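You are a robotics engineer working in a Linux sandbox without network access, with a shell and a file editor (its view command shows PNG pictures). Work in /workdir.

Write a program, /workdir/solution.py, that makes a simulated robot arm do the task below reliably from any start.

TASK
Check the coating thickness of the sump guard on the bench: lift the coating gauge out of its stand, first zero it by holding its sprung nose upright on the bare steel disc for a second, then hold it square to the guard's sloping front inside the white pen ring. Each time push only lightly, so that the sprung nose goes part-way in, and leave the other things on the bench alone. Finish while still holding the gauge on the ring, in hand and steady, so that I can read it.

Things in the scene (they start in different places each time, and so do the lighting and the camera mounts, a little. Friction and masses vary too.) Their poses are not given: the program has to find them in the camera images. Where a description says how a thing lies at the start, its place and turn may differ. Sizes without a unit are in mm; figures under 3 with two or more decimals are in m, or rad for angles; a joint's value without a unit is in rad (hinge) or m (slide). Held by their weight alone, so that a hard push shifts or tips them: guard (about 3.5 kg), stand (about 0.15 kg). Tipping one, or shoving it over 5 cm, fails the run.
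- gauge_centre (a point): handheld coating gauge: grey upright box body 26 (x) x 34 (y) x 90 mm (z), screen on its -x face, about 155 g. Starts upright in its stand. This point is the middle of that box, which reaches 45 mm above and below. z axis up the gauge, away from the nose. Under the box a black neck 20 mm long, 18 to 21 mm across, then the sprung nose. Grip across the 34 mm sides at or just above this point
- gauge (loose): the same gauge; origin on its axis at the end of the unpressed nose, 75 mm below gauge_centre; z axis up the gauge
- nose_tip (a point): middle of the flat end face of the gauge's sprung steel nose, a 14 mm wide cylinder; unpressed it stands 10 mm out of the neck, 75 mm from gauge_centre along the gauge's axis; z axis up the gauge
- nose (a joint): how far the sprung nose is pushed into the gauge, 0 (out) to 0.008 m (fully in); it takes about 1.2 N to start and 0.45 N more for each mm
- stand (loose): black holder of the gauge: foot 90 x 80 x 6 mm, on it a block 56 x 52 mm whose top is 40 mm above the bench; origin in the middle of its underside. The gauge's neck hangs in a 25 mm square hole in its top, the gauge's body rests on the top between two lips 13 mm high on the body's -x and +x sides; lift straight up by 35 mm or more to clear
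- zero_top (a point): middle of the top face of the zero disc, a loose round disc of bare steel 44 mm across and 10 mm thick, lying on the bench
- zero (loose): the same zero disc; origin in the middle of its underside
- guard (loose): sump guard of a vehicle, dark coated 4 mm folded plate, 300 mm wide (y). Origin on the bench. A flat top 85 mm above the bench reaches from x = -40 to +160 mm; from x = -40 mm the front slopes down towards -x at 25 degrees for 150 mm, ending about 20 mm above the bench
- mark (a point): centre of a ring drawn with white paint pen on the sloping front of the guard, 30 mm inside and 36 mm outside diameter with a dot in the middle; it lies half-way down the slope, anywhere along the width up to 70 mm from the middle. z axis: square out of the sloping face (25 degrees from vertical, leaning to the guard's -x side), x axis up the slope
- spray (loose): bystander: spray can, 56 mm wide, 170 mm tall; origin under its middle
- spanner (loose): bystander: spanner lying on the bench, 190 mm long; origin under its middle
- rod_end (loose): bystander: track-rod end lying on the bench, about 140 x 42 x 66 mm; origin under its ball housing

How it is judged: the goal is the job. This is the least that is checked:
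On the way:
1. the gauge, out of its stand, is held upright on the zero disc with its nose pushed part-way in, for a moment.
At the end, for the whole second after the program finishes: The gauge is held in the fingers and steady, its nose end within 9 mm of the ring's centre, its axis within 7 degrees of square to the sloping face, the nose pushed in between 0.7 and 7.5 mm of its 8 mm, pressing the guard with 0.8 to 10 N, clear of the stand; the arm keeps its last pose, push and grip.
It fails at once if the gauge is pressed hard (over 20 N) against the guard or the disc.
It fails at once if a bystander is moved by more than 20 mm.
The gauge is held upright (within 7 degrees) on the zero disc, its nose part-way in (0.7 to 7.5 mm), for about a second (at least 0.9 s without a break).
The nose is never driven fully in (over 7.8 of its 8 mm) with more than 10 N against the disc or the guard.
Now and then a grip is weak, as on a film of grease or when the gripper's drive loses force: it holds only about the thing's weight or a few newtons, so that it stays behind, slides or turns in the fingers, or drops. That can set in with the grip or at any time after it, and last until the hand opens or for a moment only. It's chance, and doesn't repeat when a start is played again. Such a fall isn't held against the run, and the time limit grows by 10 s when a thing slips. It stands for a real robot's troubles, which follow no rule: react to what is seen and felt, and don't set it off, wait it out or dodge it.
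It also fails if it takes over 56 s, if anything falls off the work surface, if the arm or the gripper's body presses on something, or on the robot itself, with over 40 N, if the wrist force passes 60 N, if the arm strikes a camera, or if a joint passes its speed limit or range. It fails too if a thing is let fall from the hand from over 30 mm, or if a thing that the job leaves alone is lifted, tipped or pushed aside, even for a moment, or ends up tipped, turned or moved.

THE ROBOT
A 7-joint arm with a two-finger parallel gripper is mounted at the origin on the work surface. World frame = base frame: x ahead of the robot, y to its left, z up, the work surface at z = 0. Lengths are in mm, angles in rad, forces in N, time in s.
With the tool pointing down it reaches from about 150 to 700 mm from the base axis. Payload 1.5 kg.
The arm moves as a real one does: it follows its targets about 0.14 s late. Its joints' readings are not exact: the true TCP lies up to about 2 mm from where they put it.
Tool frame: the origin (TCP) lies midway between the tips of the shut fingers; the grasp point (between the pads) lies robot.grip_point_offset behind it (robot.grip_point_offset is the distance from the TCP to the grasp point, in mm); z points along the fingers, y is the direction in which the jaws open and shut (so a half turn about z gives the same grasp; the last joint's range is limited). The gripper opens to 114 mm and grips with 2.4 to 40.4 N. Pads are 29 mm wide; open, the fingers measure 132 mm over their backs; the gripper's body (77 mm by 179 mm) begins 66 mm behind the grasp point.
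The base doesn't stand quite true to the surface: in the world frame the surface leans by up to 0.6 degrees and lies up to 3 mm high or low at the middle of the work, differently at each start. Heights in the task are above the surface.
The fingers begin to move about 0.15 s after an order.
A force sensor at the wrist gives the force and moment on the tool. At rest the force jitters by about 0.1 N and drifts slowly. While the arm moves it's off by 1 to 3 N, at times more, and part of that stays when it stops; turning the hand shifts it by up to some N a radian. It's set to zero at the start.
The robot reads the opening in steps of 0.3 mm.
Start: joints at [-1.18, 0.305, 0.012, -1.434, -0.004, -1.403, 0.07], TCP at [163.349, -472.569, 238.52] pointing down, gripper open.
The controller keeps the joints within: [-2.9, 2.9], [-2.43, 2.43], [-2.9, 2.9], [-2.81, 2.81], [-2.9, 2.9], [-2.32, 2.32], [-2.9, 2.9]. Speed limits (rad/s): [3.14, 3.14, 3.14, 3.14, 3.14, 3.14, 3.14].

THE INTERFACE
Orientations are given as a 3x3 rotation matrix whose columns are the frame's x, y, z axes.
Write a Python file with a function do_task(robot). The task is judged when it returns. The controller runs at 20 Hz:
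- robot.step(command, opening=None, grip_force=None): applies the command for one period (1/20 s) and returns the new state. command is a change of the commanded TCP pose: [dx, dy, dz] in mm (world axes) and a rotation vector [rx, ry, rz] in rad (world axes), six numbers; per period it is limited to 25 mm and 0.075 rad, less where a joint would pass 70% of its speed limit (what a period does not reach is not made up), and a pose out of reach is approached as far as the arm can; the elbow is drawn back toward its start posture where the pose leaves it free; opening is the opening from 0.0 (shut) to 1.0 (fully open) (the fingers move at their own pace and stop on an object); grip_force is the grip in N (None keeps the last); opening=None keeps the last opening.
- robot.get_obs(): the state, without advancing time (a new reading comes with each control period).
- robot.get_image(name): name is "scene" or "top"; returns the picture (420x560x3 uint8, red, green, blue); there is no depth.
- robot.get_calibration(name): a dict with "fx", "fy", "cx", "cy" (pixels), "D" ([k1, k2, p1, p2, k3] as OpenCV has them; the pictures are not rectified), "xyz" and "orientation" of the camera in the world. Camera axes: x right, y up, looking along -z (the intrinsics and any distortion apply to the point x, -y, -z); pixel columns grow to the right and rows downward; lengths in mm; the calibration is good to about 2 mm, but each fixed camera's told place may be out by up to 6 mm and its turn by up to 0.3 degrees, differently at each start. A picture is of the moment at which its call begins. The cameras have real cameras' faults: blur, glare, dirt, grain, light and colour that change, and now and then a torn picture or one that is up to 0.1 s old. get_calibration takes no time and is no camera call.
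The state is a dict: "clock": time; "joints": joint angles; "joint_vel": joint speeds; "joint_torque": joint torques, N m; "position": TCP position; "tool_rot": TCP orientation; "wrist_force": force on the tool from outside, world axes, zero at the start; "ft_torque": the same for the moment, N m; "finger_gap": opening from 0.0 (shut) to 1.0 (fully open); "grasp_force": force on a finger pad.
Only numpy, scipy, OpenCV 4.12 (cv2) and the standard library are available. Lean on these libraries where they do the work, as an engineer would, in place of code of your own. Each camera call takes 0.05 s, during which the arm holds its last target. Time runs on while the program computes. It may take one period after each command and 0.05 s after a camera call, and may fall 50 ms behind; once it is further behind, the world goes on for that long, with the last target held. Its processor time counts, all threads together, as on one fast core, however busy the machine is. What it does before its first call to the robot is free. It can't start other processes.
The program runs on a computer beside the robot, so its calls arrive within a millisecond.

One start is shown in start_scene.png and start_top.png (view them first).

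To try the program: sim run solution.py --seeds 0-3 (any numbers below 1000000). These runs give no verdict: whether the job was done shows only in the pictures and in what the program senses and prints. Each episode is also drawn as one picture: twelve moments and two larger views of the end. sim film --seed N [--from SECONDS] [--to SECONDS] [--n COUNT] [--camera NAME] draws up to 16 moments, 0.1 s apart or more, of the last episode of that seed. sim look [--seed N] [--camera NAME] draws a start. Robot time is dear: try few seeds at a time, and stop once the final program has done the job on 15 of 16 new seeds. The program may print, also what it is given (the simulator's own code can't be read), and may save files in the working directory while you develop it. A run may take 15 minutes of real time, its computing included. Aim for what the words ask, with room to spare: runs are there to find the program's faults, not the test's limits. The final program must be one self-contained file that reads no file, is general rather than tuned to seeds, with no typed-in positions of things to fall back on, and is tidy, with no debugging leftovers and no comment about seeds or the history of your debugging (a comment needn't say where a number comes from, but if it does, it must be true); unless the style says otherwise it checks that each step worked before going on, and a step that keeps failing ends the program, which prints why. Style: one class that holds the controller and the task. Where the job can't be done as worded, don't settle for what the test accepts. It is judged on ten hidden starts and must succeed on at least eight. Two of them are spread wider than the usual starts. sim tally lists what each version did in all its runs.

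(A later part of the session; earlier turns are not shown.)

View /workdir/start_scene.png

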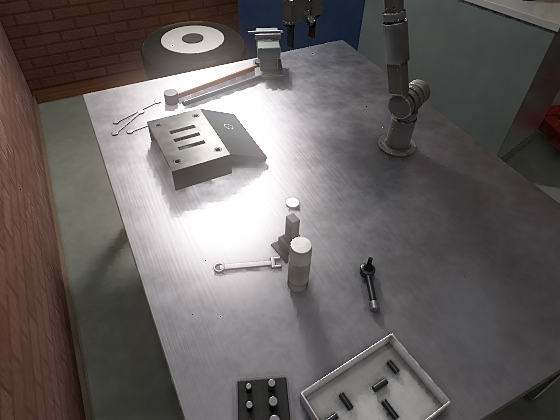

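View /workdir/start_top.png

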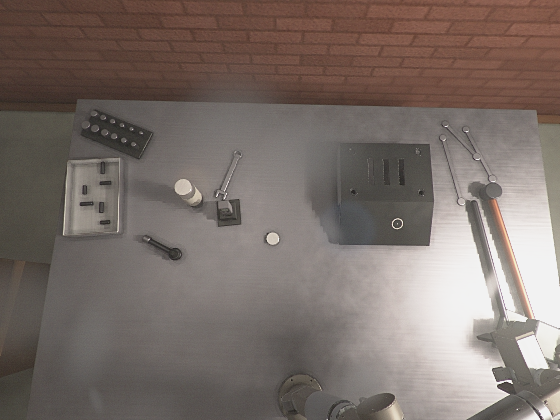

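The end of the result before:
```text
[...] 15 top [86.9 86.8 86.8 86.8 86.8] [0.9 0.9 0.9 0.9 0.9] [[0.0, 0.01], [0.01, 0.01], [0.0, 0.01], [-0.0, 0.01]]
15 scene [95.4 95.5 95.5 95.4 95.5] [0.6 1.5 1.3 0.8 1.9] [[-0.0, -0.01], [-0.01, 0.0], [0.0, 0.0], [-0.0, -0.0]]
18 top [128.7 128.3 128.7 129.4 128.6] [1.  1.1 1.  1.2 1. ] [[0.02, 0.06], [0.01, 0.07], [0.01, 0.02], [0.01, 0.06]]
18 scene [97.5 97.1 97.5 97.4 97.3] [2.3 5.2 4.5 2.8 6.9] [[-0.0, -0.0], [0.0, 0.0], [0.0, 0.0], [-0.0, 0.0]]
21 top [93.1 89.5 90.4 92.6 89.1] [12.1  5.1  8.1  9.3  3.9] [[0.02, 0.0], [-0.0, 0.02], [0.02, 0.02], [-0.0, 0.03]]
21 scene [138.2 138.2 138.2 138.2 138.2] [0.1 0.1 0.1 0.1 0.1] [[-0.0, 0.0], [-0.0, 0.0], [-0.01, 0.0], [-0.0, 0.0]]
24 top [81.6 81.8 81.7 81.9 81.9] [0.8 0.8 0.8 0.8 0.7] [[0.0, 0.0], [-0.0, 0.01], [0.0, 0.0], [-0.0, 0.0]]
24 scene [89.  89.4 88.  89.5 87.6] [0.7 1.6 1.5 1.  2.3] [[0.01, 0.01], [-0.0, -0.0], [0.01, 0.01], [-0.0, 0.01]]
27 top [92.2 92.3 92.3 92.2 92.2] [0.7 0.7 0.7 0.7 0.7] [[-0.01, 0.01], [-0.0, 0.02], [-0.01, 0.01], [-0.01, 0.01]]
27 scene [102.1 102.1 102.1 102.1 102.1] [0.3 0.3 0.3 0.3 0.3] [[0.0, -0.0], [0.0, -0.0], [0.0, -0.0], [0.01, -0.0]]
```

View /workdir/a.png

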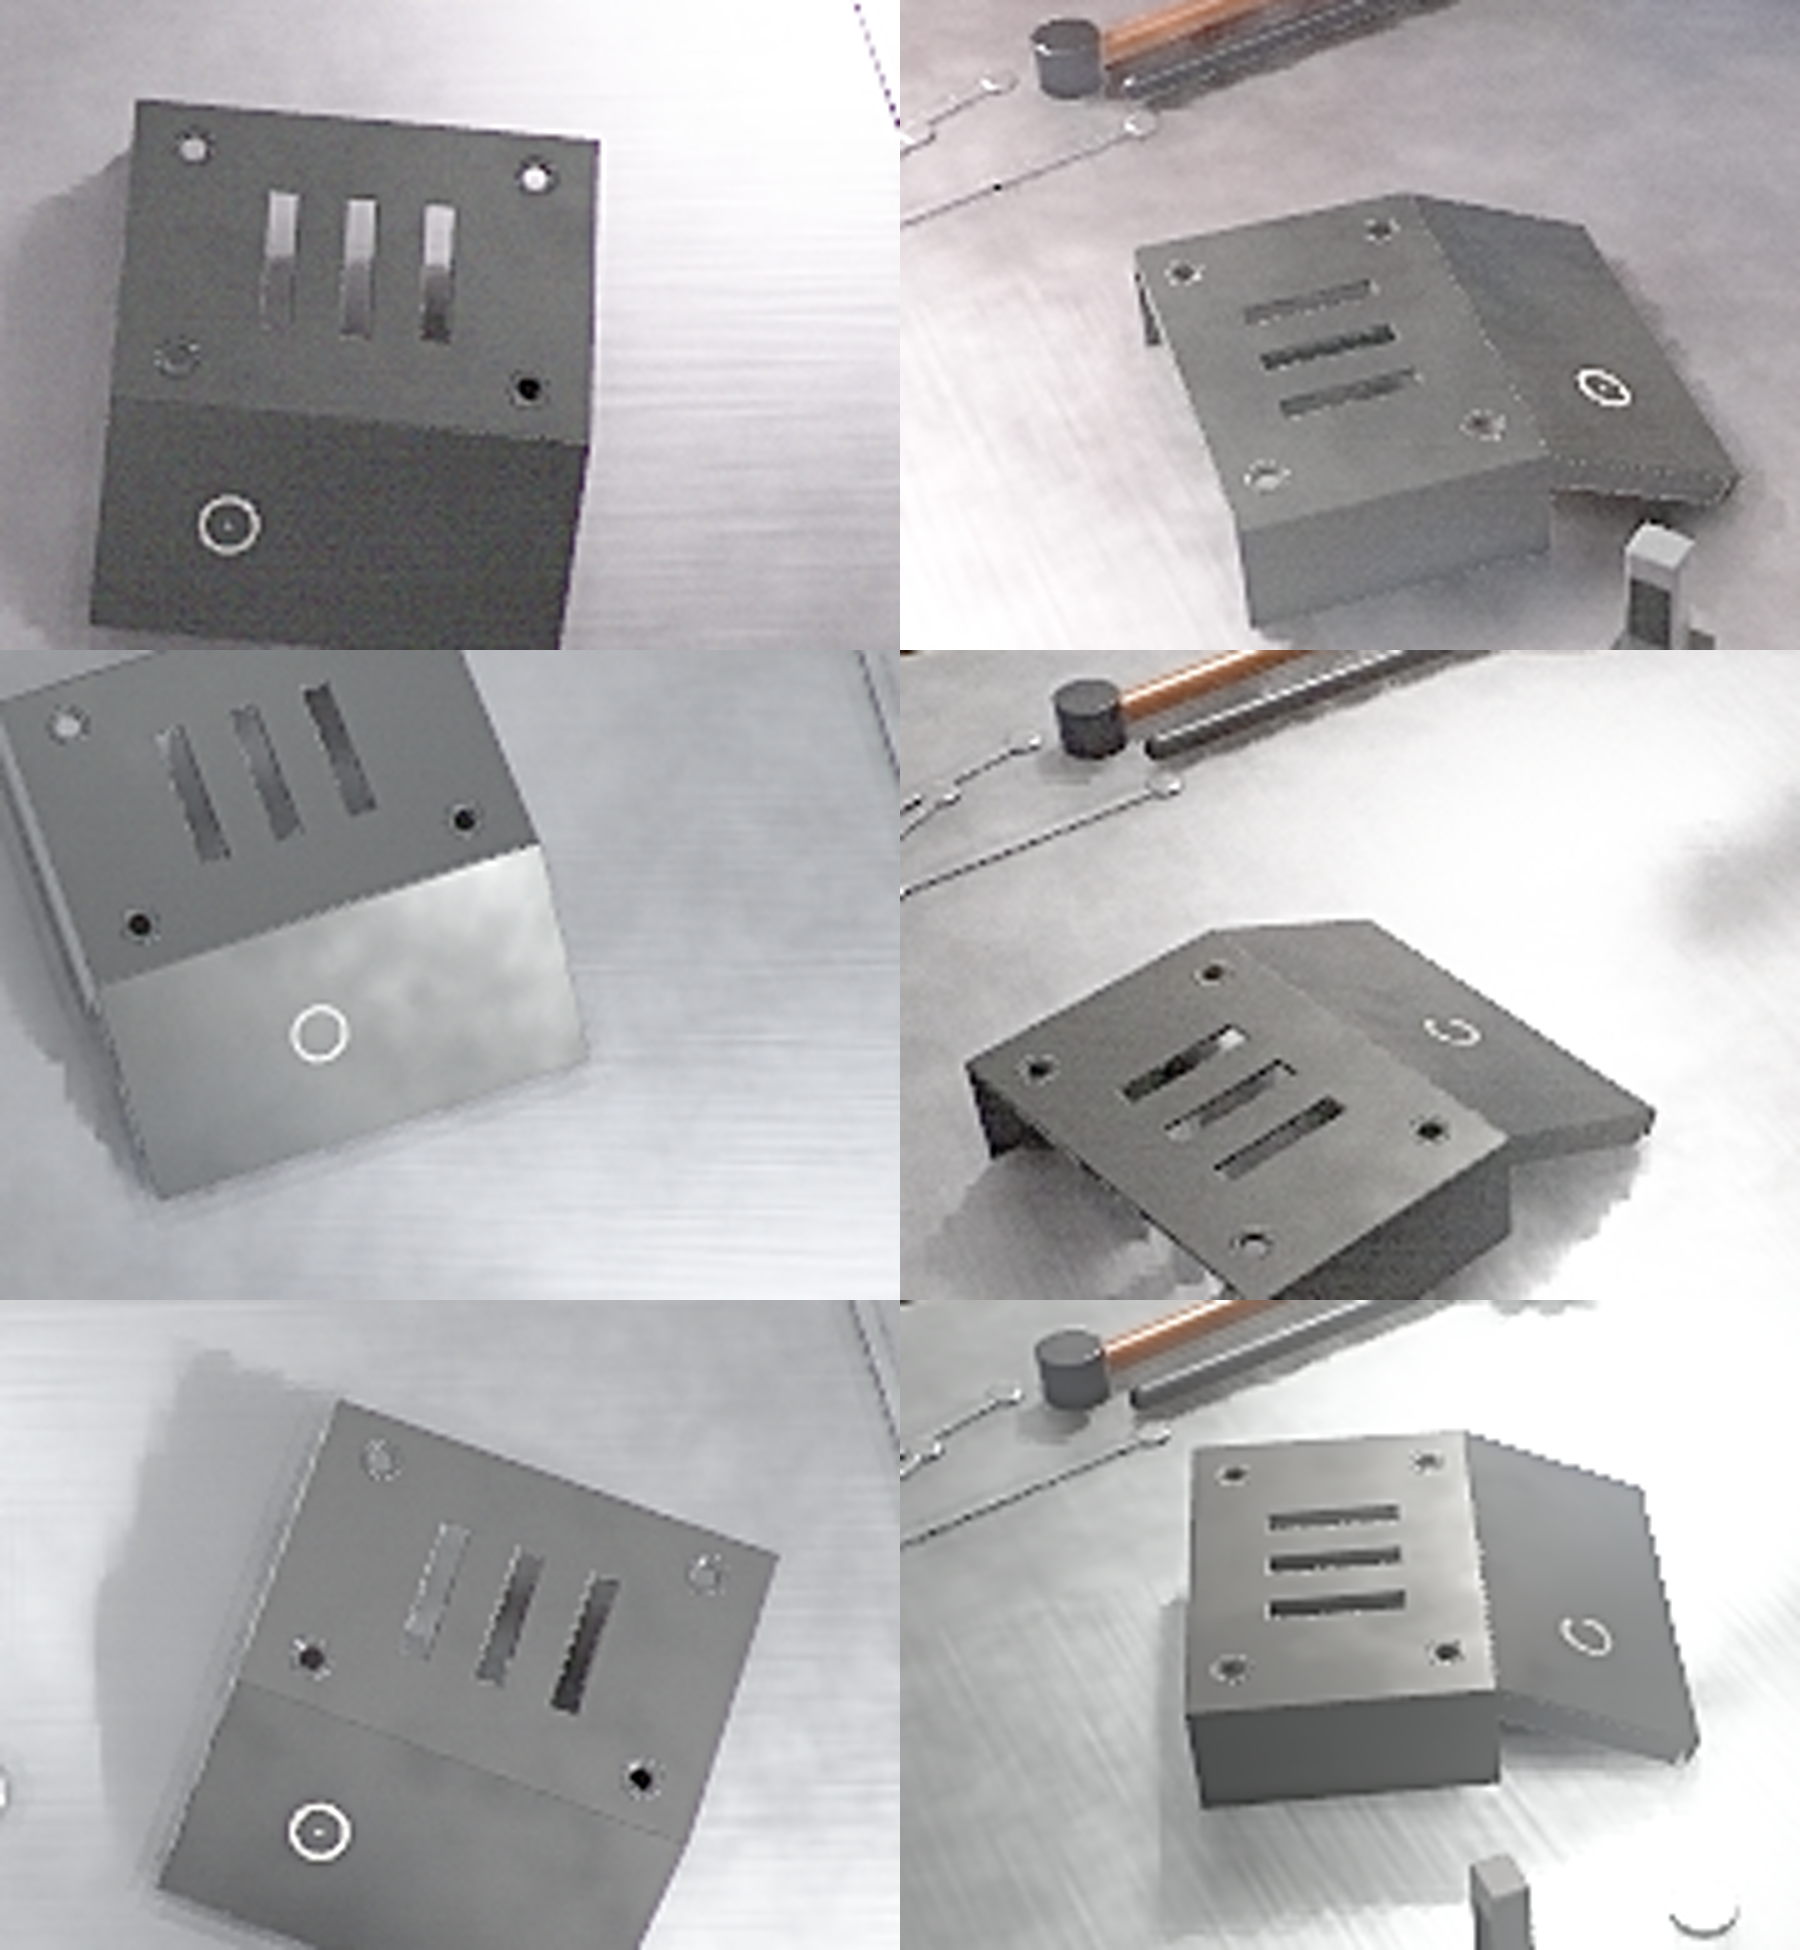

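```bash
cd /workdir; cat > vis.py <<'E'
import cv2
import numpy as np
from scipy import ndimage
from scipy.optimize import least_squares
from scipy.spatial.transform import Rotation

cv2.setNumThreads(1)
CAMERAS = ("top", "scene")
SLOPE = np.radians(25)
RING_X, RING_Z = -40 - 75 * np.cos(SLOPE), 85 - 75 * np.sin(SLOPE)

def turn(vector):
    return cv2.Rodrigues(np.asarray(vector, float))[0]

def frame(position=(0, 0, 0), rotation=np.eye(3)):
    pose = np.eye(4)
    pose[:3, :3], pose[:3, 3] = rotation, position
    return pose

def place(pose, points):
    return np.asarray(points, float) @ pose[:3, :3].T + pose[:3, 3]

def box(size_x, size_y, low, high):
    return np.array([(x * size_x / 2, y * size_y / 2, z) for x in (-1, 1) for y in (-1, 1) for z in (low, high)])

def cylinder(radius, *levels):
    angles = np.linspace(0, 2 * np.pi, 32, endpoint=False)
    return np.array([(radius * np.cos(a), radius * np.sin(a), z) for a in angles for z in levels])

def plate(*corners):
    return np.array([(x, y, z) for x, z in corners for y in (-150, 150)])

SHAPES = {
    "guard": [plate((160, 85), (-40, 85)), plate((-40, 85), (2 * RING_X + 40, 2 * RING_Z - 85))],
    "ring": [cylinder(16.5, 0)],
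    "stand": [box(90, 80, 0, 6), box(56, 52, 6, 40), box(26, 34, 40, 130)],
    "disc": [cylinder(22, 10)],
    "can": [cylinder(28, 0, 170)],
    "base": [cylinder(1, 0)],
}

def sample(image, pixels):
    pixels = np.asarray(pixels, np.float32)
    flat = pixels.reshape(-1, pixels.shape[-2], 2)
    return cv2.remap(image, flat, None, cv2.INTER_LINEAR, borderMode=cv2.BORDER_REPLICATE).reshape(pixels.shape[:-1] + image.shape[2:])

def peaks(score, count, spacing):
    rows, cols = np.nonzero(score == cv2.dilate(score, np.ones((spacing, spacing))))
    order = np.argsort(-score[rows, cols])[:count]
    return list(zip(rows[order], cols[order]))

class V:
    def __init__(self, robot):
        self.robot = robot
        self.calibration = {n: robot.get_calibration(n) for n in CAMERAS}
        self.est, self.prior, self.sightings = {}, {}, {}
        for n in CAMERAS:
            self.assume(n, np.zeros(6), [3] * 3 + [0.0025] * 3)
        self.assume("bench", np.zeros(3), [1.8, 0.005, 0.005])

    def assume(self, name, value, spread):
        self.est[name] = np.array(value, float)
        self.prior[name] = (np.array(value, float), np.array(spread, float))

    def look(self, camera, count):
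        grey = np.median([cv2.cvtColor(self.robot.get_image(camera), cv2.COLOR_RGB2GRAY) for _ in range(count)], axis=0).astype(np.float32)
        log = cv2.GaussianBlur(np.log(grey + 20), (0, 0), 0.6)
        gradient = np.dstack([cv2.Scharr(log, -1, 1, 0), cv2.Scharr(log, -1, 0, 1)]) / 32
        return dict(camera=camera, grey=grey, log=log, gradient=gradient)

    def project(self, camera, points):
        cal, error = self.calibration[camera], self.est[camera]
        local = (points - cal["xyz"] - error[:3]) @ (turn(error[3:]) @ cal["orientation"])
        return local[..., :2] / local[..., 2:] * (-cal["fx"], cal["fy"]) + (cal["cx"], cal["cy"])

    def on_bench(self, x, y, yaw=0.0):
        height, slope_x, slope_y = self.est["bench"]
        return frame((x, y, height + slope_x * (x - 450) + slope_y * y), turn((slope_y, -slope_x, 0)) @ turn((0, 0, yaw)))

    def pose(self, name):
        if name == "ring":
            return self.pose("guard") @ frame((RING_X, self.est["guard"][3], RING_Z), turn((0, -SLOPE, 0)))
        if name == "base":
            r, z = self.est["base"]
            return frame((0, 0, z), np.eye(3) * r)
        return self.on_bench(*self.est[name][:3])

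    def outline(self, camera, solids, pose, covers=()):
        hulls = [self.hull(camera, solid, pose) for solid in solids]
        found = []
        for i, (corners, pixels) in enumerate(hulls):
            pixels, corners = np.vstack([pixels, pixels[:1]]), np.vstack([corners, corners[:1]])
            sides = np.diff(pixels, axis=0)
            lengths = np.hypot(*sides.T)
            run = np.r_[0, np.cumsum(lengths)]
            at = np.arange(0.5, run[-1], max(1.0, run[-1] / 80))
            side = np.searchsorted(run, at) - 1
            points = corners[side] + np.diff(corners, axis=0)[side] * ((at - run[side]) / lengths[side])[:, None]
            normals = sides[side, ::-1] * (1, -1) / lengths[side, None]
            uv = self.project(camera, place(pose, points))
            seen = np.ones(len(uv), bool)
            for cover in [h[1] for h in hulls[i + 1:]] + list(covers):
                seen &= ~inside(cover, uv, 1.0)
            found.append((points[seen], uv[seen], normals[seen]))
        return [np.vstack(part) for part in zip(*found)]

    def hull(self, camera, solid, pose):
        pixels = self.project(camera, place(pose, solid))
        order = cv2.convexHull(pixels.astype(np.float32), returnPoints=False).ravel()
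        return solid[order], pixels[order]

    def match(self, view, solids, pose, reach, covers=()):
        _, uv, normals = self.outline(view["camera"], solids, pose, covers)
        if len(uv) < 8:
            return 0.0, np.zeros(2)
        shifts = np.mgrid[-reach:reach + 1, -reach:reach + 1].reshape(2, -1).T
        score = edge_score(sample(view["gradient"], uv + shifts[:, None]), normals).mean(1)
        return score.max(), shifts[score.argmax()]

    def unproject(self, camera, pixel, height):
        cal, error = self.calibration[camera], self.est[camera]
        ray = turn(error[3:]) @ cal["orientation"] @ ((pixel[0] - cal["cx"]) / cal["fx"], (cal["cy"] - pixel[1]) / cal["fy"], -1)
        eye = cal["xyz"] + error[:3]
        return eye + ray * (height - eye[2]) / ray[2]

    def plan_view(self, view, height):
        pixels = self.project(view["camera"], np.dstack([GRID, np.full(GRID.shape[:2], height)]))
        return sample(view["log"], pixels)

    def circles(self, view, radius, height):
        plan = self.plan_view(view, height)
        gradient = np.dstack([cv2.Scharr(plan, -1, 0, 1), cv2.Scharr(plan, -1, 1, 0)]) / 32 * 1.5
        score = np.zeros_like(plan)
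        for angle in np.linspace(0, np.pi, 12, endpoint=False):
            normal = np.float32([np.cos(angle), np.sin(angle)])
            edge = edge_score(gradient, normal)
            for dx, dy in (normal * radius / CELL, -normal * radius / CELL):
                score += cv2.warpAffine(edge, np.float32([[1, 0, dy], [0, 1, dx]]), plan.shape[::-1]) / 24
        return score

    def best_fit(self, views, name, x, y, yaws, reach, covers):
        """Best (score, x, y, yaw) near a guess"""
        results = []
        for yaw in yaws:
            pose = self.on_bench(x, y, yaw)
            score, shift = self.match(views["top"], SHAPES[name], pose, reach, covers["top"])
            xy = self.unproject("top", self.project("top", pose[:3, 3]) + shift, pose[2, 3])[:2]
            other, _ = self.match(views["scene"], SHAPES[name], self.on_bench(*xy, yaw), 3, covers["scene"])
            results.append((score + other, *xy, yaw, score, other))
        return max(results)

    def find_guard(self, views):
        plan = self.plan_view(views["top"], RING_Z)
        sectors = []
        ridge = cv2.GaussianBlur(plan, (0, 0), 0.8) - cv2.GaussianBlur(plan, (0, 0), 2.5)
        ridge = np.tanh(ridge / 0.04)
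        score = cv2.filter2D(ridge, -1, band(14, 18) - (band(5, 11) + band(21, 26)) / 2)
        results = []
        for cell in peaks(score * REACHABLE, 4, 15):
            guesses = []
            for yaw in np.radians(np.arange(-180, 180, 3)):
                for offset in np.arange(-78, 79, 6):
                    pass
            yaws = np.radians(np.arange(-180, 180, 2))
            offsets = np.arange(-80, 81, 3.0)
            points, _, _ = self.outline("top", SHAPES["guard"], self.on_bench(*GRID[cell]))
            points = points[::2]
            across = np.where(np.abs(points[:, 1:2]) > 149.9, (0, 1.0, 0), (1.0, 0, 0))
            for yaw in yaws:
                pose = self.on_bench(*GRID[cell], yaw)
                local = points - np.c_[np.full_like(offsets, RING_X), offsets, 0 * offsets][:, None]
                uv = self.project("top", place(pose, local))
                normals = self.project("top", place(pose, local[0] + across)) - uv[0]
                normals /= np.linalg.norm(normals, axis=1, keepdims=True)
                fit = edge_score(sample(views["top"]["gradient"], uv), normals).mean(1)
                offset = offsets[fit.argmax()]
                results.append((fit.max() + score[cell] / 2, *place(pose, (-RING_X, -offset, 0))[:2], yaw, offset, fit.max(), score[cell]))
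        self.log = sorted(results)[::-1]
        self.assume("guard", max(results)[1:5], [50, 50, 1, 50])
        return max(results)

    def survey(self):
        views = self.views = {n: self.look(n, 5) for n in CAMERAS}
        g = self.find_guard(views)
        local = (GRID - self.est["guard"][:2]) @ self.pose("guard")[:2, :2]
        free = REACHABLE & ((np.abs(local[..., 0] + 8) > 180) | (np.abs(local[..., 1]) > 162))
        covers = {n: [] for n in CAMERAS}
        res = [self.best_fit(views, "can", *GRID[c], [0], 1, covers) for c in peaks(self.circles(views["top"], 28, 170) * free, 6, 15)]
        rc = sorted(res)[::-1]
        self.assume("can", rc[0][1:3], [50, 50])
        covers = self.covers = {n: [self.hull(n, SHAPES["can"][0], self.pose("can"))[1]] for n in CAMERAS}
        plan = self.plan_view(views["top"], 6)
        dark = cv2.filter2D(plan, -1, band(62, 75) - band(20, 40))
        res = [self.best_fit(views, "stand", *GRID[c], np.radians(np.arange(-90, 90, 6)), 5, covers) for c in peaks(dark * free, 4, 25)]
        rs = sorted(res)[::-1]
        self.assume("stand", rs[0][1:4], [50, 50, 1])
        plan = self.plan_view(views["top"], 10)
        bright = cv2.filter2D(plan, -1, band(0, 16) - band(28, 40))
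        free &= (np.linalg.norm(GRID - self.est["stand"][:2], axis=2) > 55) & (np.linalg.norm(GRID - self.est["can"], axis=2) > 45) & (bright > -0.2)
        sc = self.circles(views["top"], 22, 10) * free
        res = [(sc[c], *GRID[c], bright[c], *self.best_fit(views, "disc", *GRID[c], [0], 1, covers)[4:]) for c in peaks(sc, 4, 15)]
        self.assume("disc", res[0][1:3], [50, 50])
        return g, rc, rs, res

def inside(polygon, pixels, margin):
    sides = np.roll(polygon, -1, axis=0) - polygon
    normals = sides[:, ::-1] * (1, -1) / np.hypot(*sides.T)[:, None]
    return (pixels @ normals.T - (polygon * normals).sum(1) < margin).all(-1)

def edge_score(gradient, normals):
    gx, gy, nx, ny = gradient[..., 0], gradient[..., 1], normals[..., 0], normals[..., 1]
    return np.tanh(np.abs(gx * nx + gy * ny) / 0.05) - np.tanh(np.abs(gx * ny - gy * nx) / 0.05)

CELL = 2.0
GRID = np.dstack(np.meshgrid(np.arange(0, 860, CELL), np.arange(-700, 700, CELL), indexing="ij"))
REACHABLE = np.abs(np.linalg.norm(GRID, axis=2) - 515) < 365

def band(inner, outer):
    n = int(outer / CELL) + 1
    radius = np.hypot(*np.mgrid[-n:n + 1, -n:n + 1]) * CELL
    mask = np.pad(((radius >= inner) & (radius <= outer)), 40 - n)
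    return np.float32(mask / mask.sum())
E
cat > t.py <<'E'
import pickle,glob,sys,time,numpy as np,cv2
from vis import *
np.set_printoptions(precision=2,suppress=True,linewidth=200)
class R:
    def __init__(s,d): s.d=d; s.i=0
    def get_calibration(s,n): return s.d['cal'][n]
    def get_image(s,n): s.i+=1; return s.d[n][s.i%5]
if __name__=='__main__':
 for k,f in enumerate(sorted(glob.glob('data/*.pk'))):
    v=V(R(pickle.load(open(f,'rb')))); t=time.process_time()
    g,c,s,d=v.survey()
    print(k,'%.2f'%(time.process_time()-t),'G',np.array(g),'\n  can',np.array(c[0]),np.array(c[1])[[0,1,2]],'\n  stand',np.array(s[0]),np.array(s[1])[:3],'\n  disc',np.array(d[0]),np.array(d[1]))
E
OMP_NUM_THREADS=1 python3 t.py
```

```text
0 3.14 G [   1.61  685.8  -184.6     0.07  -56.      0.64    1.93] 
  can [  1.09 694.   374.     0.     0.49   0.59] [   0.23   39.95 -678.87] 
  stand [  0.85 358.   240.     0.21   0.42   0.43] [  0.22 452.77 443.63] 
  disc [  0.5  632.   248.     0.22   0.56   0.  ] [  0.31 748.   430.     0.25   0.     0.1 ]
1 3.20 G [   1.61  644.2  -229.98   -0.45   43.      0.64    1.95] 
  can [  0.97 706.42 367.33   0.     0.49   0.49] [  0.43 396.    94.  ] 
  stand [  0.8  410.37  88.6   -0.42   0.47   0.33] [   0.39  168.49 -574.11] 
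  disc [  0.54 534.   232.     0.18   0.63   0.59] [  0.36 812.   210.    -0.16   0.38   0.27]
2 2.97 G [   1.56  639.25 -134.66    0.38  -29.      0.65    1.82] 
  can [  0.81 622.   426.     0.     0.51   0.3 ] [  0.37 609.02 254.37] 
  stand [  0.91 639.3  264.76   0.42   0.45   0.46] [  0.25 462.33 406.38] 
  disc [  0.66 444.   184.     0.18   0.71   0.52] [  0.35 672.   482.     0.34   0.    -0.  ]
3 3.10 G [   1.65  589.51 -121.28   -0.45   40.      0.67    1.96] 
  can [  0.99 688.   378.     0.     0.48   0.5 ] [  0.45 488.   216.  ] 
  stand [  0.84 512.96 223.58  -0.1    0.4    0.44] [  0.24 439.43 464.52] 
  disc [  0.59 652.   230.     0.13   0.67   0.64] [  0.35 748.   428.     0.28   0.     0.04]
4 3.08 G [   1.62  574.96 -176.77   -0.28  -26.      0.65    1.93] 
  can [  0.95 608.   380.     0.     0.49   0.46] [  0.42 583.53 351.57] 
  stand [  0.85 504.86 279.57   0.52   0.5    0.36] [   0.3   273.38 -649.47] 
  disc [  0.64 366.   246.     0.25   0.66   0.22] [  0.33 656.   434.     0.23   0.     0.07]
5 3.13 G [   1.63  592.38 -109.92   -0.1    67.      0.66    1.93] 
  can [  1.07 613.46 392.14   0.     0.52   0.54] [  0.35 542.   178.  ] 
  stand [  0.73 561.94 180.66   0.63   0.37   0.36] [  0.24 460.78 380.17] 
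  disc [  0.52 392.   310.     0.21   0.58   0.54] [   0.34   86.   -640.      0.26    0.3     0.18]
6 3.22 G [   1.58  638.12 -267.28   -0.38   16.      0.61    1.93] 
  can [  1.09 694.   358.     0.     0.54   0.55] [  0.39 503.39 219.98] 
  stand [  0.87 524.38 231.24   0.52   0.45   0.43] [  0.27 453.18 510.6 ] 
  disc [  0.52 664.   168.     0.38   0.62   0.4 ] [  0.33 746.   406.     0.34   0.     0.13]
7 3.16 G [   1.61  551.78 -141.98   -0.24  -29.      0.63    1.96] 
  can [  1.11 641.63 433.43   0.     0.54   0.57] [  0.4  609.15 397.98] 
  stand [  0.89 643.54 122.39   0.1    0.44   0.46] [   0.34  189.25 -629.17] 
  disc [  0.56 396.   258.     0.26   0.64   0.66] [  0.35 700.   488.     0.27   0.     0.06]
8 3.15 G [  1.62 624.62 -85.42   0.24  49.     0.63   1.97] 
  can [  0.97 644.   414.     0.     0.48   0.5 ] [  0.39 394.   246.  ] 
  stand [  0.87 412.67 257.95  -0.1    0.48   0.39] [  0.25 425.5  471.05] 
  disc [  0.68 586.   132.     0.27   0.68   0.72] [  0.4  816.   196.    -0.2    0.37   0.47]
9 3.07 G [   1.51  608.27 -237.96    0.24   31.      0.63    1.77] 
  can [  1.13 692.43 385.45   0.     0.57   0.55] [  0.31 363.65 315.25] 
  stand [  0.78 680.38 180.57  -1.05   0.37   0.41] [   0.18  444.01 -716.15] 
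  disc [  0.53 370.   352.     0.15   0.62   0.58] [  0.35 754.   434.     0.31   0.     0.12]
10 3.24 G [   1.69  579.45 -283.17   -0.31    4.      0.72    1.95] 
  can [  1.11 692.   390.     0.     0.48   0.63] [  0.33 462.34 278.96] 
  stand [  0.92 490.3  292.62  -0.21   0.45   0.47] [   0.29  148.44 -576.37] 
  disc [  0.56 642.   208.     0.34   0.69   0.51] [  0.34 752.   444.     0.35   0.     0.12]
11 3.20 G [   1.6   490.98 -258.24   -0.42  -50.      0.68    1.84] 
  can [  1.03 638.   374.     0.     0.49   0.55] [  0.52 424.   100.  ] 
  stand [  0.96 429.28  90.67   0.52   0.57   0.4 ] [  0.25 481.34 411.12] 
  disc [  0.49 532.   294.     0.11   0.5    0.43] [  0.35 808.   248.    -0.19   0.36   0.28]
12 3.09 G [   1.64  575.3  -218.54   -0.28  -20.      0.71    1.85] 
  can [  1.16 708.   436.     0.     0.58   0.58] [  0.27 490.04 254.69] 
  stand [  0.8  682.49  60.55   0.63   0.4    0.4 ] [  0.29 504.72 441.77] 
  disc [  0.56 512.   282.     0.22   0.6    0.34] [  0.29 738.   106.     0.02   0.31   0.26]
13 3.00 G [   1.59  668.5  -237.8    -0.21  -62.      0.67    1.84] 
  can [  1.02 684.41 451.88   0.     0.46   0.56] [  0.47 462.   122.  ] 
  stand [  0.97 473.25 118.09   0.42   0.47   0.5 ] [   0.27  201.05 -637.59] 
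  disc [  0.58 592.    96.     0.14   0.68   0.28] [  0.31 694.   250.    -0.2    0.29   0.18]
14 3.10 G [  1.54 686.56 -78.7    0.31  19.     0.68   1.73] 
  can [  0.97 636.02 450.6    0.     0.43   0.54] [  0.44 501.31 297.45] 
  stand [  0.89 521.32 309.05   0.31   0.5    0.39] [   0.22  466.5  -718.53] 
  disc [  0.56 538.   190.     0.12   0.64   0.25] [  0.42 794.   240.    -0.18   0.36   0.32]
15 3.33 G [   1.65  619.79 -270.31   -0.42    7.      0.7     1.9 ] 
  can [  0.91 673.89 396.51   0.     0.45   0.46] [  0.27 645.65 367.55] 
  stand [  0.89 366.68 218.7   -0.1    0.49   0.39] [   0.32  270.74 -678.21] 
  disc [  0.56 612.   344.     0.13   0.62   0.33] [  0.32 722.   442.     0.12   0.     0.12]
16 3.31 G [   1.34  611.11 -305.9    -0.14   13.      0.59    1.5 ] 
  can [  0.93 660.31 418.6    0.     0.51   0.42] [   0.35  103.74 -678.96] 
  stand [  0.7  529.7  297.32  -0.1    0.36   0.34] [   0.23  107.13 -714.29] 
  disc [  0.58 428.   272.     0.2    0.66   0.24] [   0.29   72.   -638.      0.13    0.33    0.16]
17 3.11 G [   1.69  656.63 -184.43   -0.14  -41.      0.71    1.95] 
  can [  0.72 642.28 365.45   0.     0.31   0.4 ] [  0.38 322.   278.  ] 
  stand [  0.79 502.33 232.81   0.42   0.4    0.39] [  0.26 456.64 504.81] 
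  disc [  0.6  326.   306.     0.32   0.62   0.67] [   0.29  160.   -604.      0.01    0.29    0.19]
18 3.28 G [   1.65  557.01 -192.57   -0.38   67.      0.67    1.97] 
  can [  0.9  683.49 382.65   0.     0.46   0.44] [  0.35 492.57 126.69] 
  stand [  0.97 671.15 159.39   0.     0.5    0.47] [   0.27  436.23 -718.89] 
  disc [  0.59 518.   132.     0.2    0.63   0.21] [  0.36 778.   246.    -0.2    0.38   0.25]
19 3.16 G [   1.68  638.88 -136.21    0.03   28.      0.7     1.95] 
  can [  1.16 652.   414.     0.     0.54   0.62] [  0.46 464.   154.  ] 
  stand [  0.91 478.56 150.69  -0.1    0.51   0.4 ] [   0.25  432.82 -715.31] 
  disc [  0.55 684.   174.     0.15   0.65   0.35] [  0.31 708.   468.     0.16   0.     0.09]
20 3.24 G [   1.54  561.97 -192.      0.    -14.      0.61    1.86] 
  can [  0.91 677.64 380.     0.     0.39   0.51] [  0.41 605.56 229.91] 
  stand [  0.92 629.34 247.31   0.42   0.46   0.46] [   0.41  159.21 -588.04] 
  disc [  0.54 484.    78.     0.19   0.57   0.58] [  0.35 734.   430.     0.25   0.     0.18]
21 3.20 G [   1.58  579.2  -228.97    0.31   34.      0.62    1.92] 
  can [  0.94 668.   408.     0.     0.51   0.43] [  0.3  587.47 186.05] 
  stand [  0.78 625.5  204.65   0.31   0.36   0.42] [  0.27 496.73 473.61] 
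  disc [  0.52 342.   288.     0.17   0.57   0.64] [  0.34 724.   468.     0.21   0.     0.08]
22 3.14 G [   1.63  627.94 -273.6    -0.35   22.      0.67    1.92] 
  can [  1.09 674.46 391.27   0.     0.47   0.62] [  0.34 627.05 343.94] 
  stand [  0.9  533.82 115.62   0.1    0.47   0.43] [   0.32  170.6  -645.39] 
  disc [  0.58 364.   296.     0.27   0.65   0.64] [  0.39 812.   238.    -0.2    0.44   0.28]
23 3.28 G [   1.62  592.12 -141.28   -0.38   16.      0.68    1.87] 
  can [  1.07 688.   430.     0.     0.54   0.53] [  0.5 472.  170. ] 
  stand [  0.88 473.99 178.81   0.21   0.46   0.42] [   0.2    67.81 -639.99] 
  disc [  0.52 670.   212.     0.36   0.65   0.41] [  0.31 674.   302.    -0.17   0.29   0.29]
24 3.28 G [   1.54  547.97 -250.      0.     10.      0.59    1.89] 
  can [  1.04 678.38 430.1    0.     0.53   0.51] [  0.41 374.   284.  ] 
  stand [  0.93 384.87 297.74   0.21   0.49   0.44] [   0.2   612.41 -612.79] 
  disc [  0.58 548.   148.     0.28   0.71   0.5 ] [  0.33 828.   192.    -0.19   0.4    0.4 ]
25 3.34 G [   1.5   628.49 -265.66   -0.1   -68.      0.63    1.74] 
  can [  1.02 648.   368.     0.     0.49   0.53] [  0.34 456.   232.  ] 
  stand [  0.94 418.49 143.32  -0.31   0.46   0.48] [   0.23  272.42 -645.88] 
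  disc [  0.59 466.   262.     0.21   0.67   0.3 ] [  0.31 700.   422.     0.23   0.     0.07]
26 3.01 G [   1.53  612.02 -239.64    0.31  -41.      0.61    1.84] 
  can [  0.92 684.   410.     0.     0.52   0.4 ] [  0.42 450.55 261.2 ] 
  stand [  0.91 472.08 274.62   0.42   0.5    0.42] [  0.27 470.47 475.4 ] 
  disc [  0.49 464.   138.     0.09   0.55   0.41] [  0.37 746.   460.     0.24   0.     0.06]
27 3.13 G [   1.52  557.8  -185.6     0.17   43.      0.55    1.94] 
  can [  0.95 684.43 409.8    0.     0.47   0.47] [  0.31 606.   278.  ] 
  stand [  0.93 620.47 300.44   0.31   0.51   0.42] [   0.36  205.09 -620.09] 
  disc [  0.5  500.   172.     0.18   0.57   0.38] [  0.29 742.   470.     0.16   0.     0.02]
```

```bash
cd /workdir; python3 - <<'E'
s=open('vis.py').read()
s=s.replace('''def inside(''','''    def sight(self, view, name, reach, covers=(), extra=None):
        camera = view["camera"]
        pose = self.pose(name)
        points, uv, normals = self.outline(camera, SHAPES[name], pose, covers)
        if name == "base":
            front = points[:, 0] + points[:, 1] > 0
            points, uv, normals = points[front], uv[front], normals[front]
        if len(uv) < 8:
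            return 0.0
        shifts = np.mgrid[-reach:reach + 0.1:0.5, -reach:reach + 0.1:0.5].reshape(2, -1).T
        if name == "ring":
            score = sample(view["log"], uv + shifts[:, None]).mean(1)
        else:
            score = edge_score(sample(view["gradient"], uv + shifts[:, None]), normals).mean(1)
        uv = uv + shifts[score.argmax()]
        steps = np.linspace(-1.5, 1.5, 31)
        scan = uv[:, None] + steps[:, None] * normals[:, None]
        coords = scan[..., ::-1].transpose(2, 0, 1)
        grey = ndimage.map_coordinates(view["spline"], coords, prefilter=False, mode="nearest")
        if name == "ring":
            profile = (grey - grey.min(1, keepdims=True)) / 2
        else:
            profile = np.abs(np.gradient(grey, steps, axis=1))
        best = profile.argmax(1)
        rows = np.arange(len(best))
        weight = np.tanh(profile[rows, best] / (grey.mean(1) + 20) / 0.1) * (best > 0) * (best < len(steps) - 1)
        weight *= min(1, np.sqrt(24 / len(weight))) / 0.5
        if name=="guard": weight*=0.6
        self.sightings[id(view), name] = dict(camera=camera, name=name, points=points, pixels=scan[rows, best], normals=normals, weight=weight)
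        return score.max()

    def misfit(self, s):
        return ((self.project(s["camera"], place(self.pose(s["name"]), s["points"])) - s["pixels"]) * s["normals"]).sum(1)

    def adjust(self):
        names = list(self.est)
        centre, spread = (np.concatenate([self.prior[n][i] for n in names]) for i in (0, 1))
        cuts = np.cumsum([len(self.est[n]) for n in names])[:-1]
        def residuals(scaled):
            self.est.update(zip(names, np.split(centre + scaled * spread, cuts)))
            parts = [scaled]
            for s in self.sightings.values():
                miss = self.misfit(s)
                parts.append(s["weight"] * miss / (1 + (miss / 0.6) ** 2) ** 0.25)
            return np.concatenate(parts)
        start = (np.concatenate([self.est[n] for n in names]) - centre) / spread
        self.res = least_squares(residuals, start, method="lm", ftol=1e-3, max_nfev=200)
        residuals(self.res.x)

def inside(''')
s=s.replace("gradient=gradient)","gradient=gradient, spline=ndimage.spline_filter(cv2.GaussianBlur(grey, (0, 0), 0.6), mode='nearest'))")
open('vis.py','w').write(s)
E
cat > t2.py <<'E'
from t import *
import vis
tiles=[]
for k,f in enumerate(sorted(glob.glob('data/*.pk'))):
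    v=V(R(pickle.load(open(f,'rb')))); v.survey(); t=time.process_time()
    sc=[]
    e0=v.est['stand'].copy()
    for dy in (0,np.pi/2):
        sc.append(v.best_fit(v.views,'stand',*e0[:2],e0[2]+dy+np.radians(np.arange(-4,5,2)),2,v.covers))
    v.assume('stand',max(sc)[1:4],[50,50,1])
    for reach in (3,0.5):
        for n in CAMERAS:
            for name in('guard','ring','stand','disc'): v.sight(v.views[n],name,reach,v.covers[n])
        v.adjust()
    a={n:x.copy() for n,x in v.est.items()}; r0=v.pose('ring')[:3,3]
    rms=[np.sqrt(np.average(v.misfit(s)**2,weights=s['weight']+1e-9)) for s in v.sightings.values()]
    v.assume('base',[62,4],[10,5])
    for reach in (3,1,.5):
        b=[v.sight(v.views[n],'base',reach) for n in CAMERAS]
        v.adjust()
    print(k,'%.2f'%(time.process_time()-t),np.array([sc[0][0],sc[1][0]]),'rms',np.array(rms),'base',np.array(b),v.est['base'],'bench',v.est['bench']*[1,450,450],'dring',v.pose('ring')[:3,3]-r0)
    row=[]
    for name,h in(('stand',28),('ring',14),('base',28)):
      for n in CAMERAS:
        s=v.sightings[id(v.views[n]),name]; uv=v.project(n,place(v.pose(name),s['points'])); c=np.round(uv.mean(0))
        im=cv2.getRectSubPix(v.views[n]['grey'],(2*h+1,2*h+1),tuple(c)); z=285/(2*h+1)
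        im=cv2.cvtColor(cv2.resize((255*(im/im.max())**.7).astype('uint8'),(285,285),interpolation=cv2.INTER_CUBIC),cv2.COLOR_GRAY2BGR)
        for p in uv: cv2.circle(im,tuple(np.round((p-c+h+.5)*z-.5).astype(int)),1,(0,0,255),-1)
        row.append(im)
    tiles.append(np.hstack(row))
cv2.imwrite('a.png',np.vstack([tiles[i] for i in (0,2,9,16,18,27)]))
E
OMP_NUM_THREADS=1 python3 t2.py
```

View /workdir/a.png

```text
0 1.33 [0.89 0.79] rms [0.27 0.09 0.6  0.43 0.45 0.15 0.64 0.2 ] base [0.52 0.55] [64.6  6.4] bench [-2.11  0.15 -2.32] dring [-4.61 -4.19 -0.56]
1 1.36 [0.81 0.65] rms [0.47 0.08 0.4  0.4  0.34 0.12 0.53 0.32] base [0.46 0.56] [67.44  8.82] bench [-1.54 -0.37  0.97] dring [-0.64 -3.77 -0.16]
2 1.37 [0.93 0.75] rms [0.35 0.08 0.64 0.34 0.66 0.22 0.46 0.43] base [0.66 0.46] [69.91  2.49] bench [-1.43  0.39  0.27] dring [ 0.05 -2.28  0.08]
3 1.31 [0.84 0.71] rms [0.25 0.1  0.35 0.38 0.39 0.1  0.58 0.33] base [0.64 0.63] [70.1   8.84] bench [-0.26 -0.93  0.03] dring [ 0.93 -0.4  -0.13]
4 1.65 [0.89 0.72] rms [0.3  0.08 0.39 0.29 0.33 0.14 0.57 0.43] base [0.41 0.43] [69.39  3.55] bench [-1.04 -0.41 -0.37] dring [ 0.79 -1.66  0.7 ]
5 1.55 [0.74 0.67] rms [0.34 0.12 0.48 0.38 0.29 0.1  0.53 0.17] base [0.53 0.55] [69.18  6.83] bench [-0.51 -0.82 -1.08] dring [-2.84  3.36 -0.2 ]
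6 1.30 [0.93 0.78] rms [0.24 0.13 0.46 0.35 0.35 0.13 0.59 0.41] base [0.55 0.33] [70.35  8.83] bench [-1.23 -2.8  -1.45] dring [ 1.3  -2.31 -0.55]
7 1.60 [0.89 0.69] rms [0.32 0.08 0.51 0.33 0.33 0.18 0.45 0.21] base [0.57 0.72] [67.99  7.08] bench [-1.03  1.86  2.12] dring [ 2.02  3.75 -0.35]
8 1.69 [0.89 0.74] rms [0.27 0.1  0.33 0.26 0.32 0.18 0.54 0.5 ] base [0.62 0.53] [69.4   2.94] bench [-0.4  -1.99 -2.48] dring [-1.62 -0.12  0.01]
9 1.91 [0.79 0.62] rms [0.28 0.1  0.63 0.34 0.32 0.24 0.56 0.3 ] base [0.43 0.52] [68.97 -0.84] bench [ 0.04 -0.37 -0.21] dring [ 1.54 -0.06  0.83]
10 1.51 [0.92 0.75] rms [0.28 0.09 0.6  0.41 0.36 0.2  0.43 0.35] base [0.55 0.56] [66.55  1.83] bench [-0.95 -2.87 -0.69] dring [-0.17 -5.39  1.11]
11 1.87 [0.97 0.73] rms [0.22 0.09 0.43 0.4  0.34 0.15 0.52 0.5 ] base [0.51 0.53] [67.62  1.  ] bench [-1.07 -0.23 -1.75] dring [ 2.96 -3.12  0.76]
12 1.50 [0.83 0.78] rms [0.24 0.1  0.35 0.32 0.26 0.22 0.6  0.49] base [0.54 0.46] [68.69  0.08] bench [-0.41  2.09 -3.97] dring [ 1.23 -6.67  1.41]
13 1.59 [1.02 0.87] rms [0.24 0.08 0.57 0.43 0.35 0.22 0.54 0.49] base [0.62 0.58] [70.08  3.12] bench [-0.17 -0.48 -0.23] dring [-0.28 -2.71  0.25]
14 1.55 [0.89 0.8 ] rms [0.31 0.09 0.38 0.41 0.42 0.17 0.55 0.29] base [0.47 0.47] [64.34 -4.02] bench [-0.42  1.2  -1.47] dring [-0.83 -2.13  1.02]
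15 1.45 [0.89 0.79] rms [0.22 0.1  0.38 0.4  0.34 0.12 0.59 0.42] base [0.64 0.49] [68.74  1.41] bench [-1.41 -0.74  2.6 ] dring [ 0.63 -1.26  0.13]
16 1.61 [0.78 0.6 ] rms [0.48 0.09 0.47 0.27 0.35 0.16 0.55 0.33] base [0.59 0.66] [70.55  1.61] bench [-0.54 -0.68 -1.87] dring [ 2.52 -0.14  0.38]
17 1.55 [0.8  0.56] rms [0.28 0.09 0.44 0.24 0.35 0.17 0.52 0.15] base [0.62 0.72] [69.14  6.49] bench [-0.86  0.88  1.72] dring [2.72 1.21 0.09]
18 1.69 [1.   0.82] rms [0.24 0.12 0.53 0.4  0.34 0.16 0.52 0.32] base [0.51 0.44] [65.02 -7.27] bench [-0.44  1.71  1.37] dring [-1.14 -1.74  0.99]
19 1.47 [0.97 0.82] rms [0.28 0.08 0.53 0.45 0.37 0.19 0.36 0.38] base [0.62 0.69] [68.49  7.58] bench [-1.82 -0.17  1.75] dring [-2.51 -0.27 -0.86]
20 1.33 [0.93 0.86] rms [0.36 0.09 0.35 0.42 0.39 0.24 0.53 0.32] base [0.54 0.59] [68.99 -2.76] bench [ 0.69  0.66 -3.36] dring [ 2.79 -1.44  1.17]
21 1.52 [0.79 0.64] rms [0.25 0.09 0.39 0.47 0.38 0.24 0.49 0.25] base [0.44 0.66] [68.65  9.84] bench [-1.94 -0.52 -1.72] dring [ 1.41 -1.24 -0.33]
22 1.41 [0.93 0.75] rms [0.25 0.09 0.34 0.3  0.37 0.11 0.56 0.15] base [0.58 0.64] [70.01  6.75] bench [-1.16  1.32 -2.18] dring [-0.97 -1.46  0.13]
23 1.88 [0.92 0.81] rms [0.33 0.1  0.48 0.46 0.24 0.12 0.49 0.4 ] base [0.49 0.4 ] [59.33 -0.58] bench [ 0.72 -1.07 -2.16] dring [  3.47 -11.83   0.83]
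24 1.39 [0.97 0.8 ] rms [0.27 0.09 0.56 0.43 0.48 0.14 0.52 0.35] base [0.45 0.47] [62.61  4.72] bench [-1.82  0.04  1.86] dring [-4.43 -1.78 -0.54]
25 1.72 [0.91 0.81] rms [0.28 0.1  0.38 0.35 0.36 0.34 0.56 0.56] base [0.52 0.61] [67.3   2.62] bench [-0.88 -0.82 -2.56] dring [ 2.23 -2.05  0.82]
26 1.69 [0.93 0.82] rms [0.27 0.11 0.42 0.39 0.34 0.31 0.58 0.41] base [0.62 0.51] [72.39  5.27] bench [-0.64  0.85  0.76] dring [-0.2   3.64  0.22]
27 1.16 [0.9  0.82] rms [0.28 0.09 0.46 0.33 0.46 0.47 0.45 0.41] base [0.48 0.59] [65.21  6.05] bench [-2.66 -1.85 -1.53] dring [-0.34 -2.19 -0.32]
```

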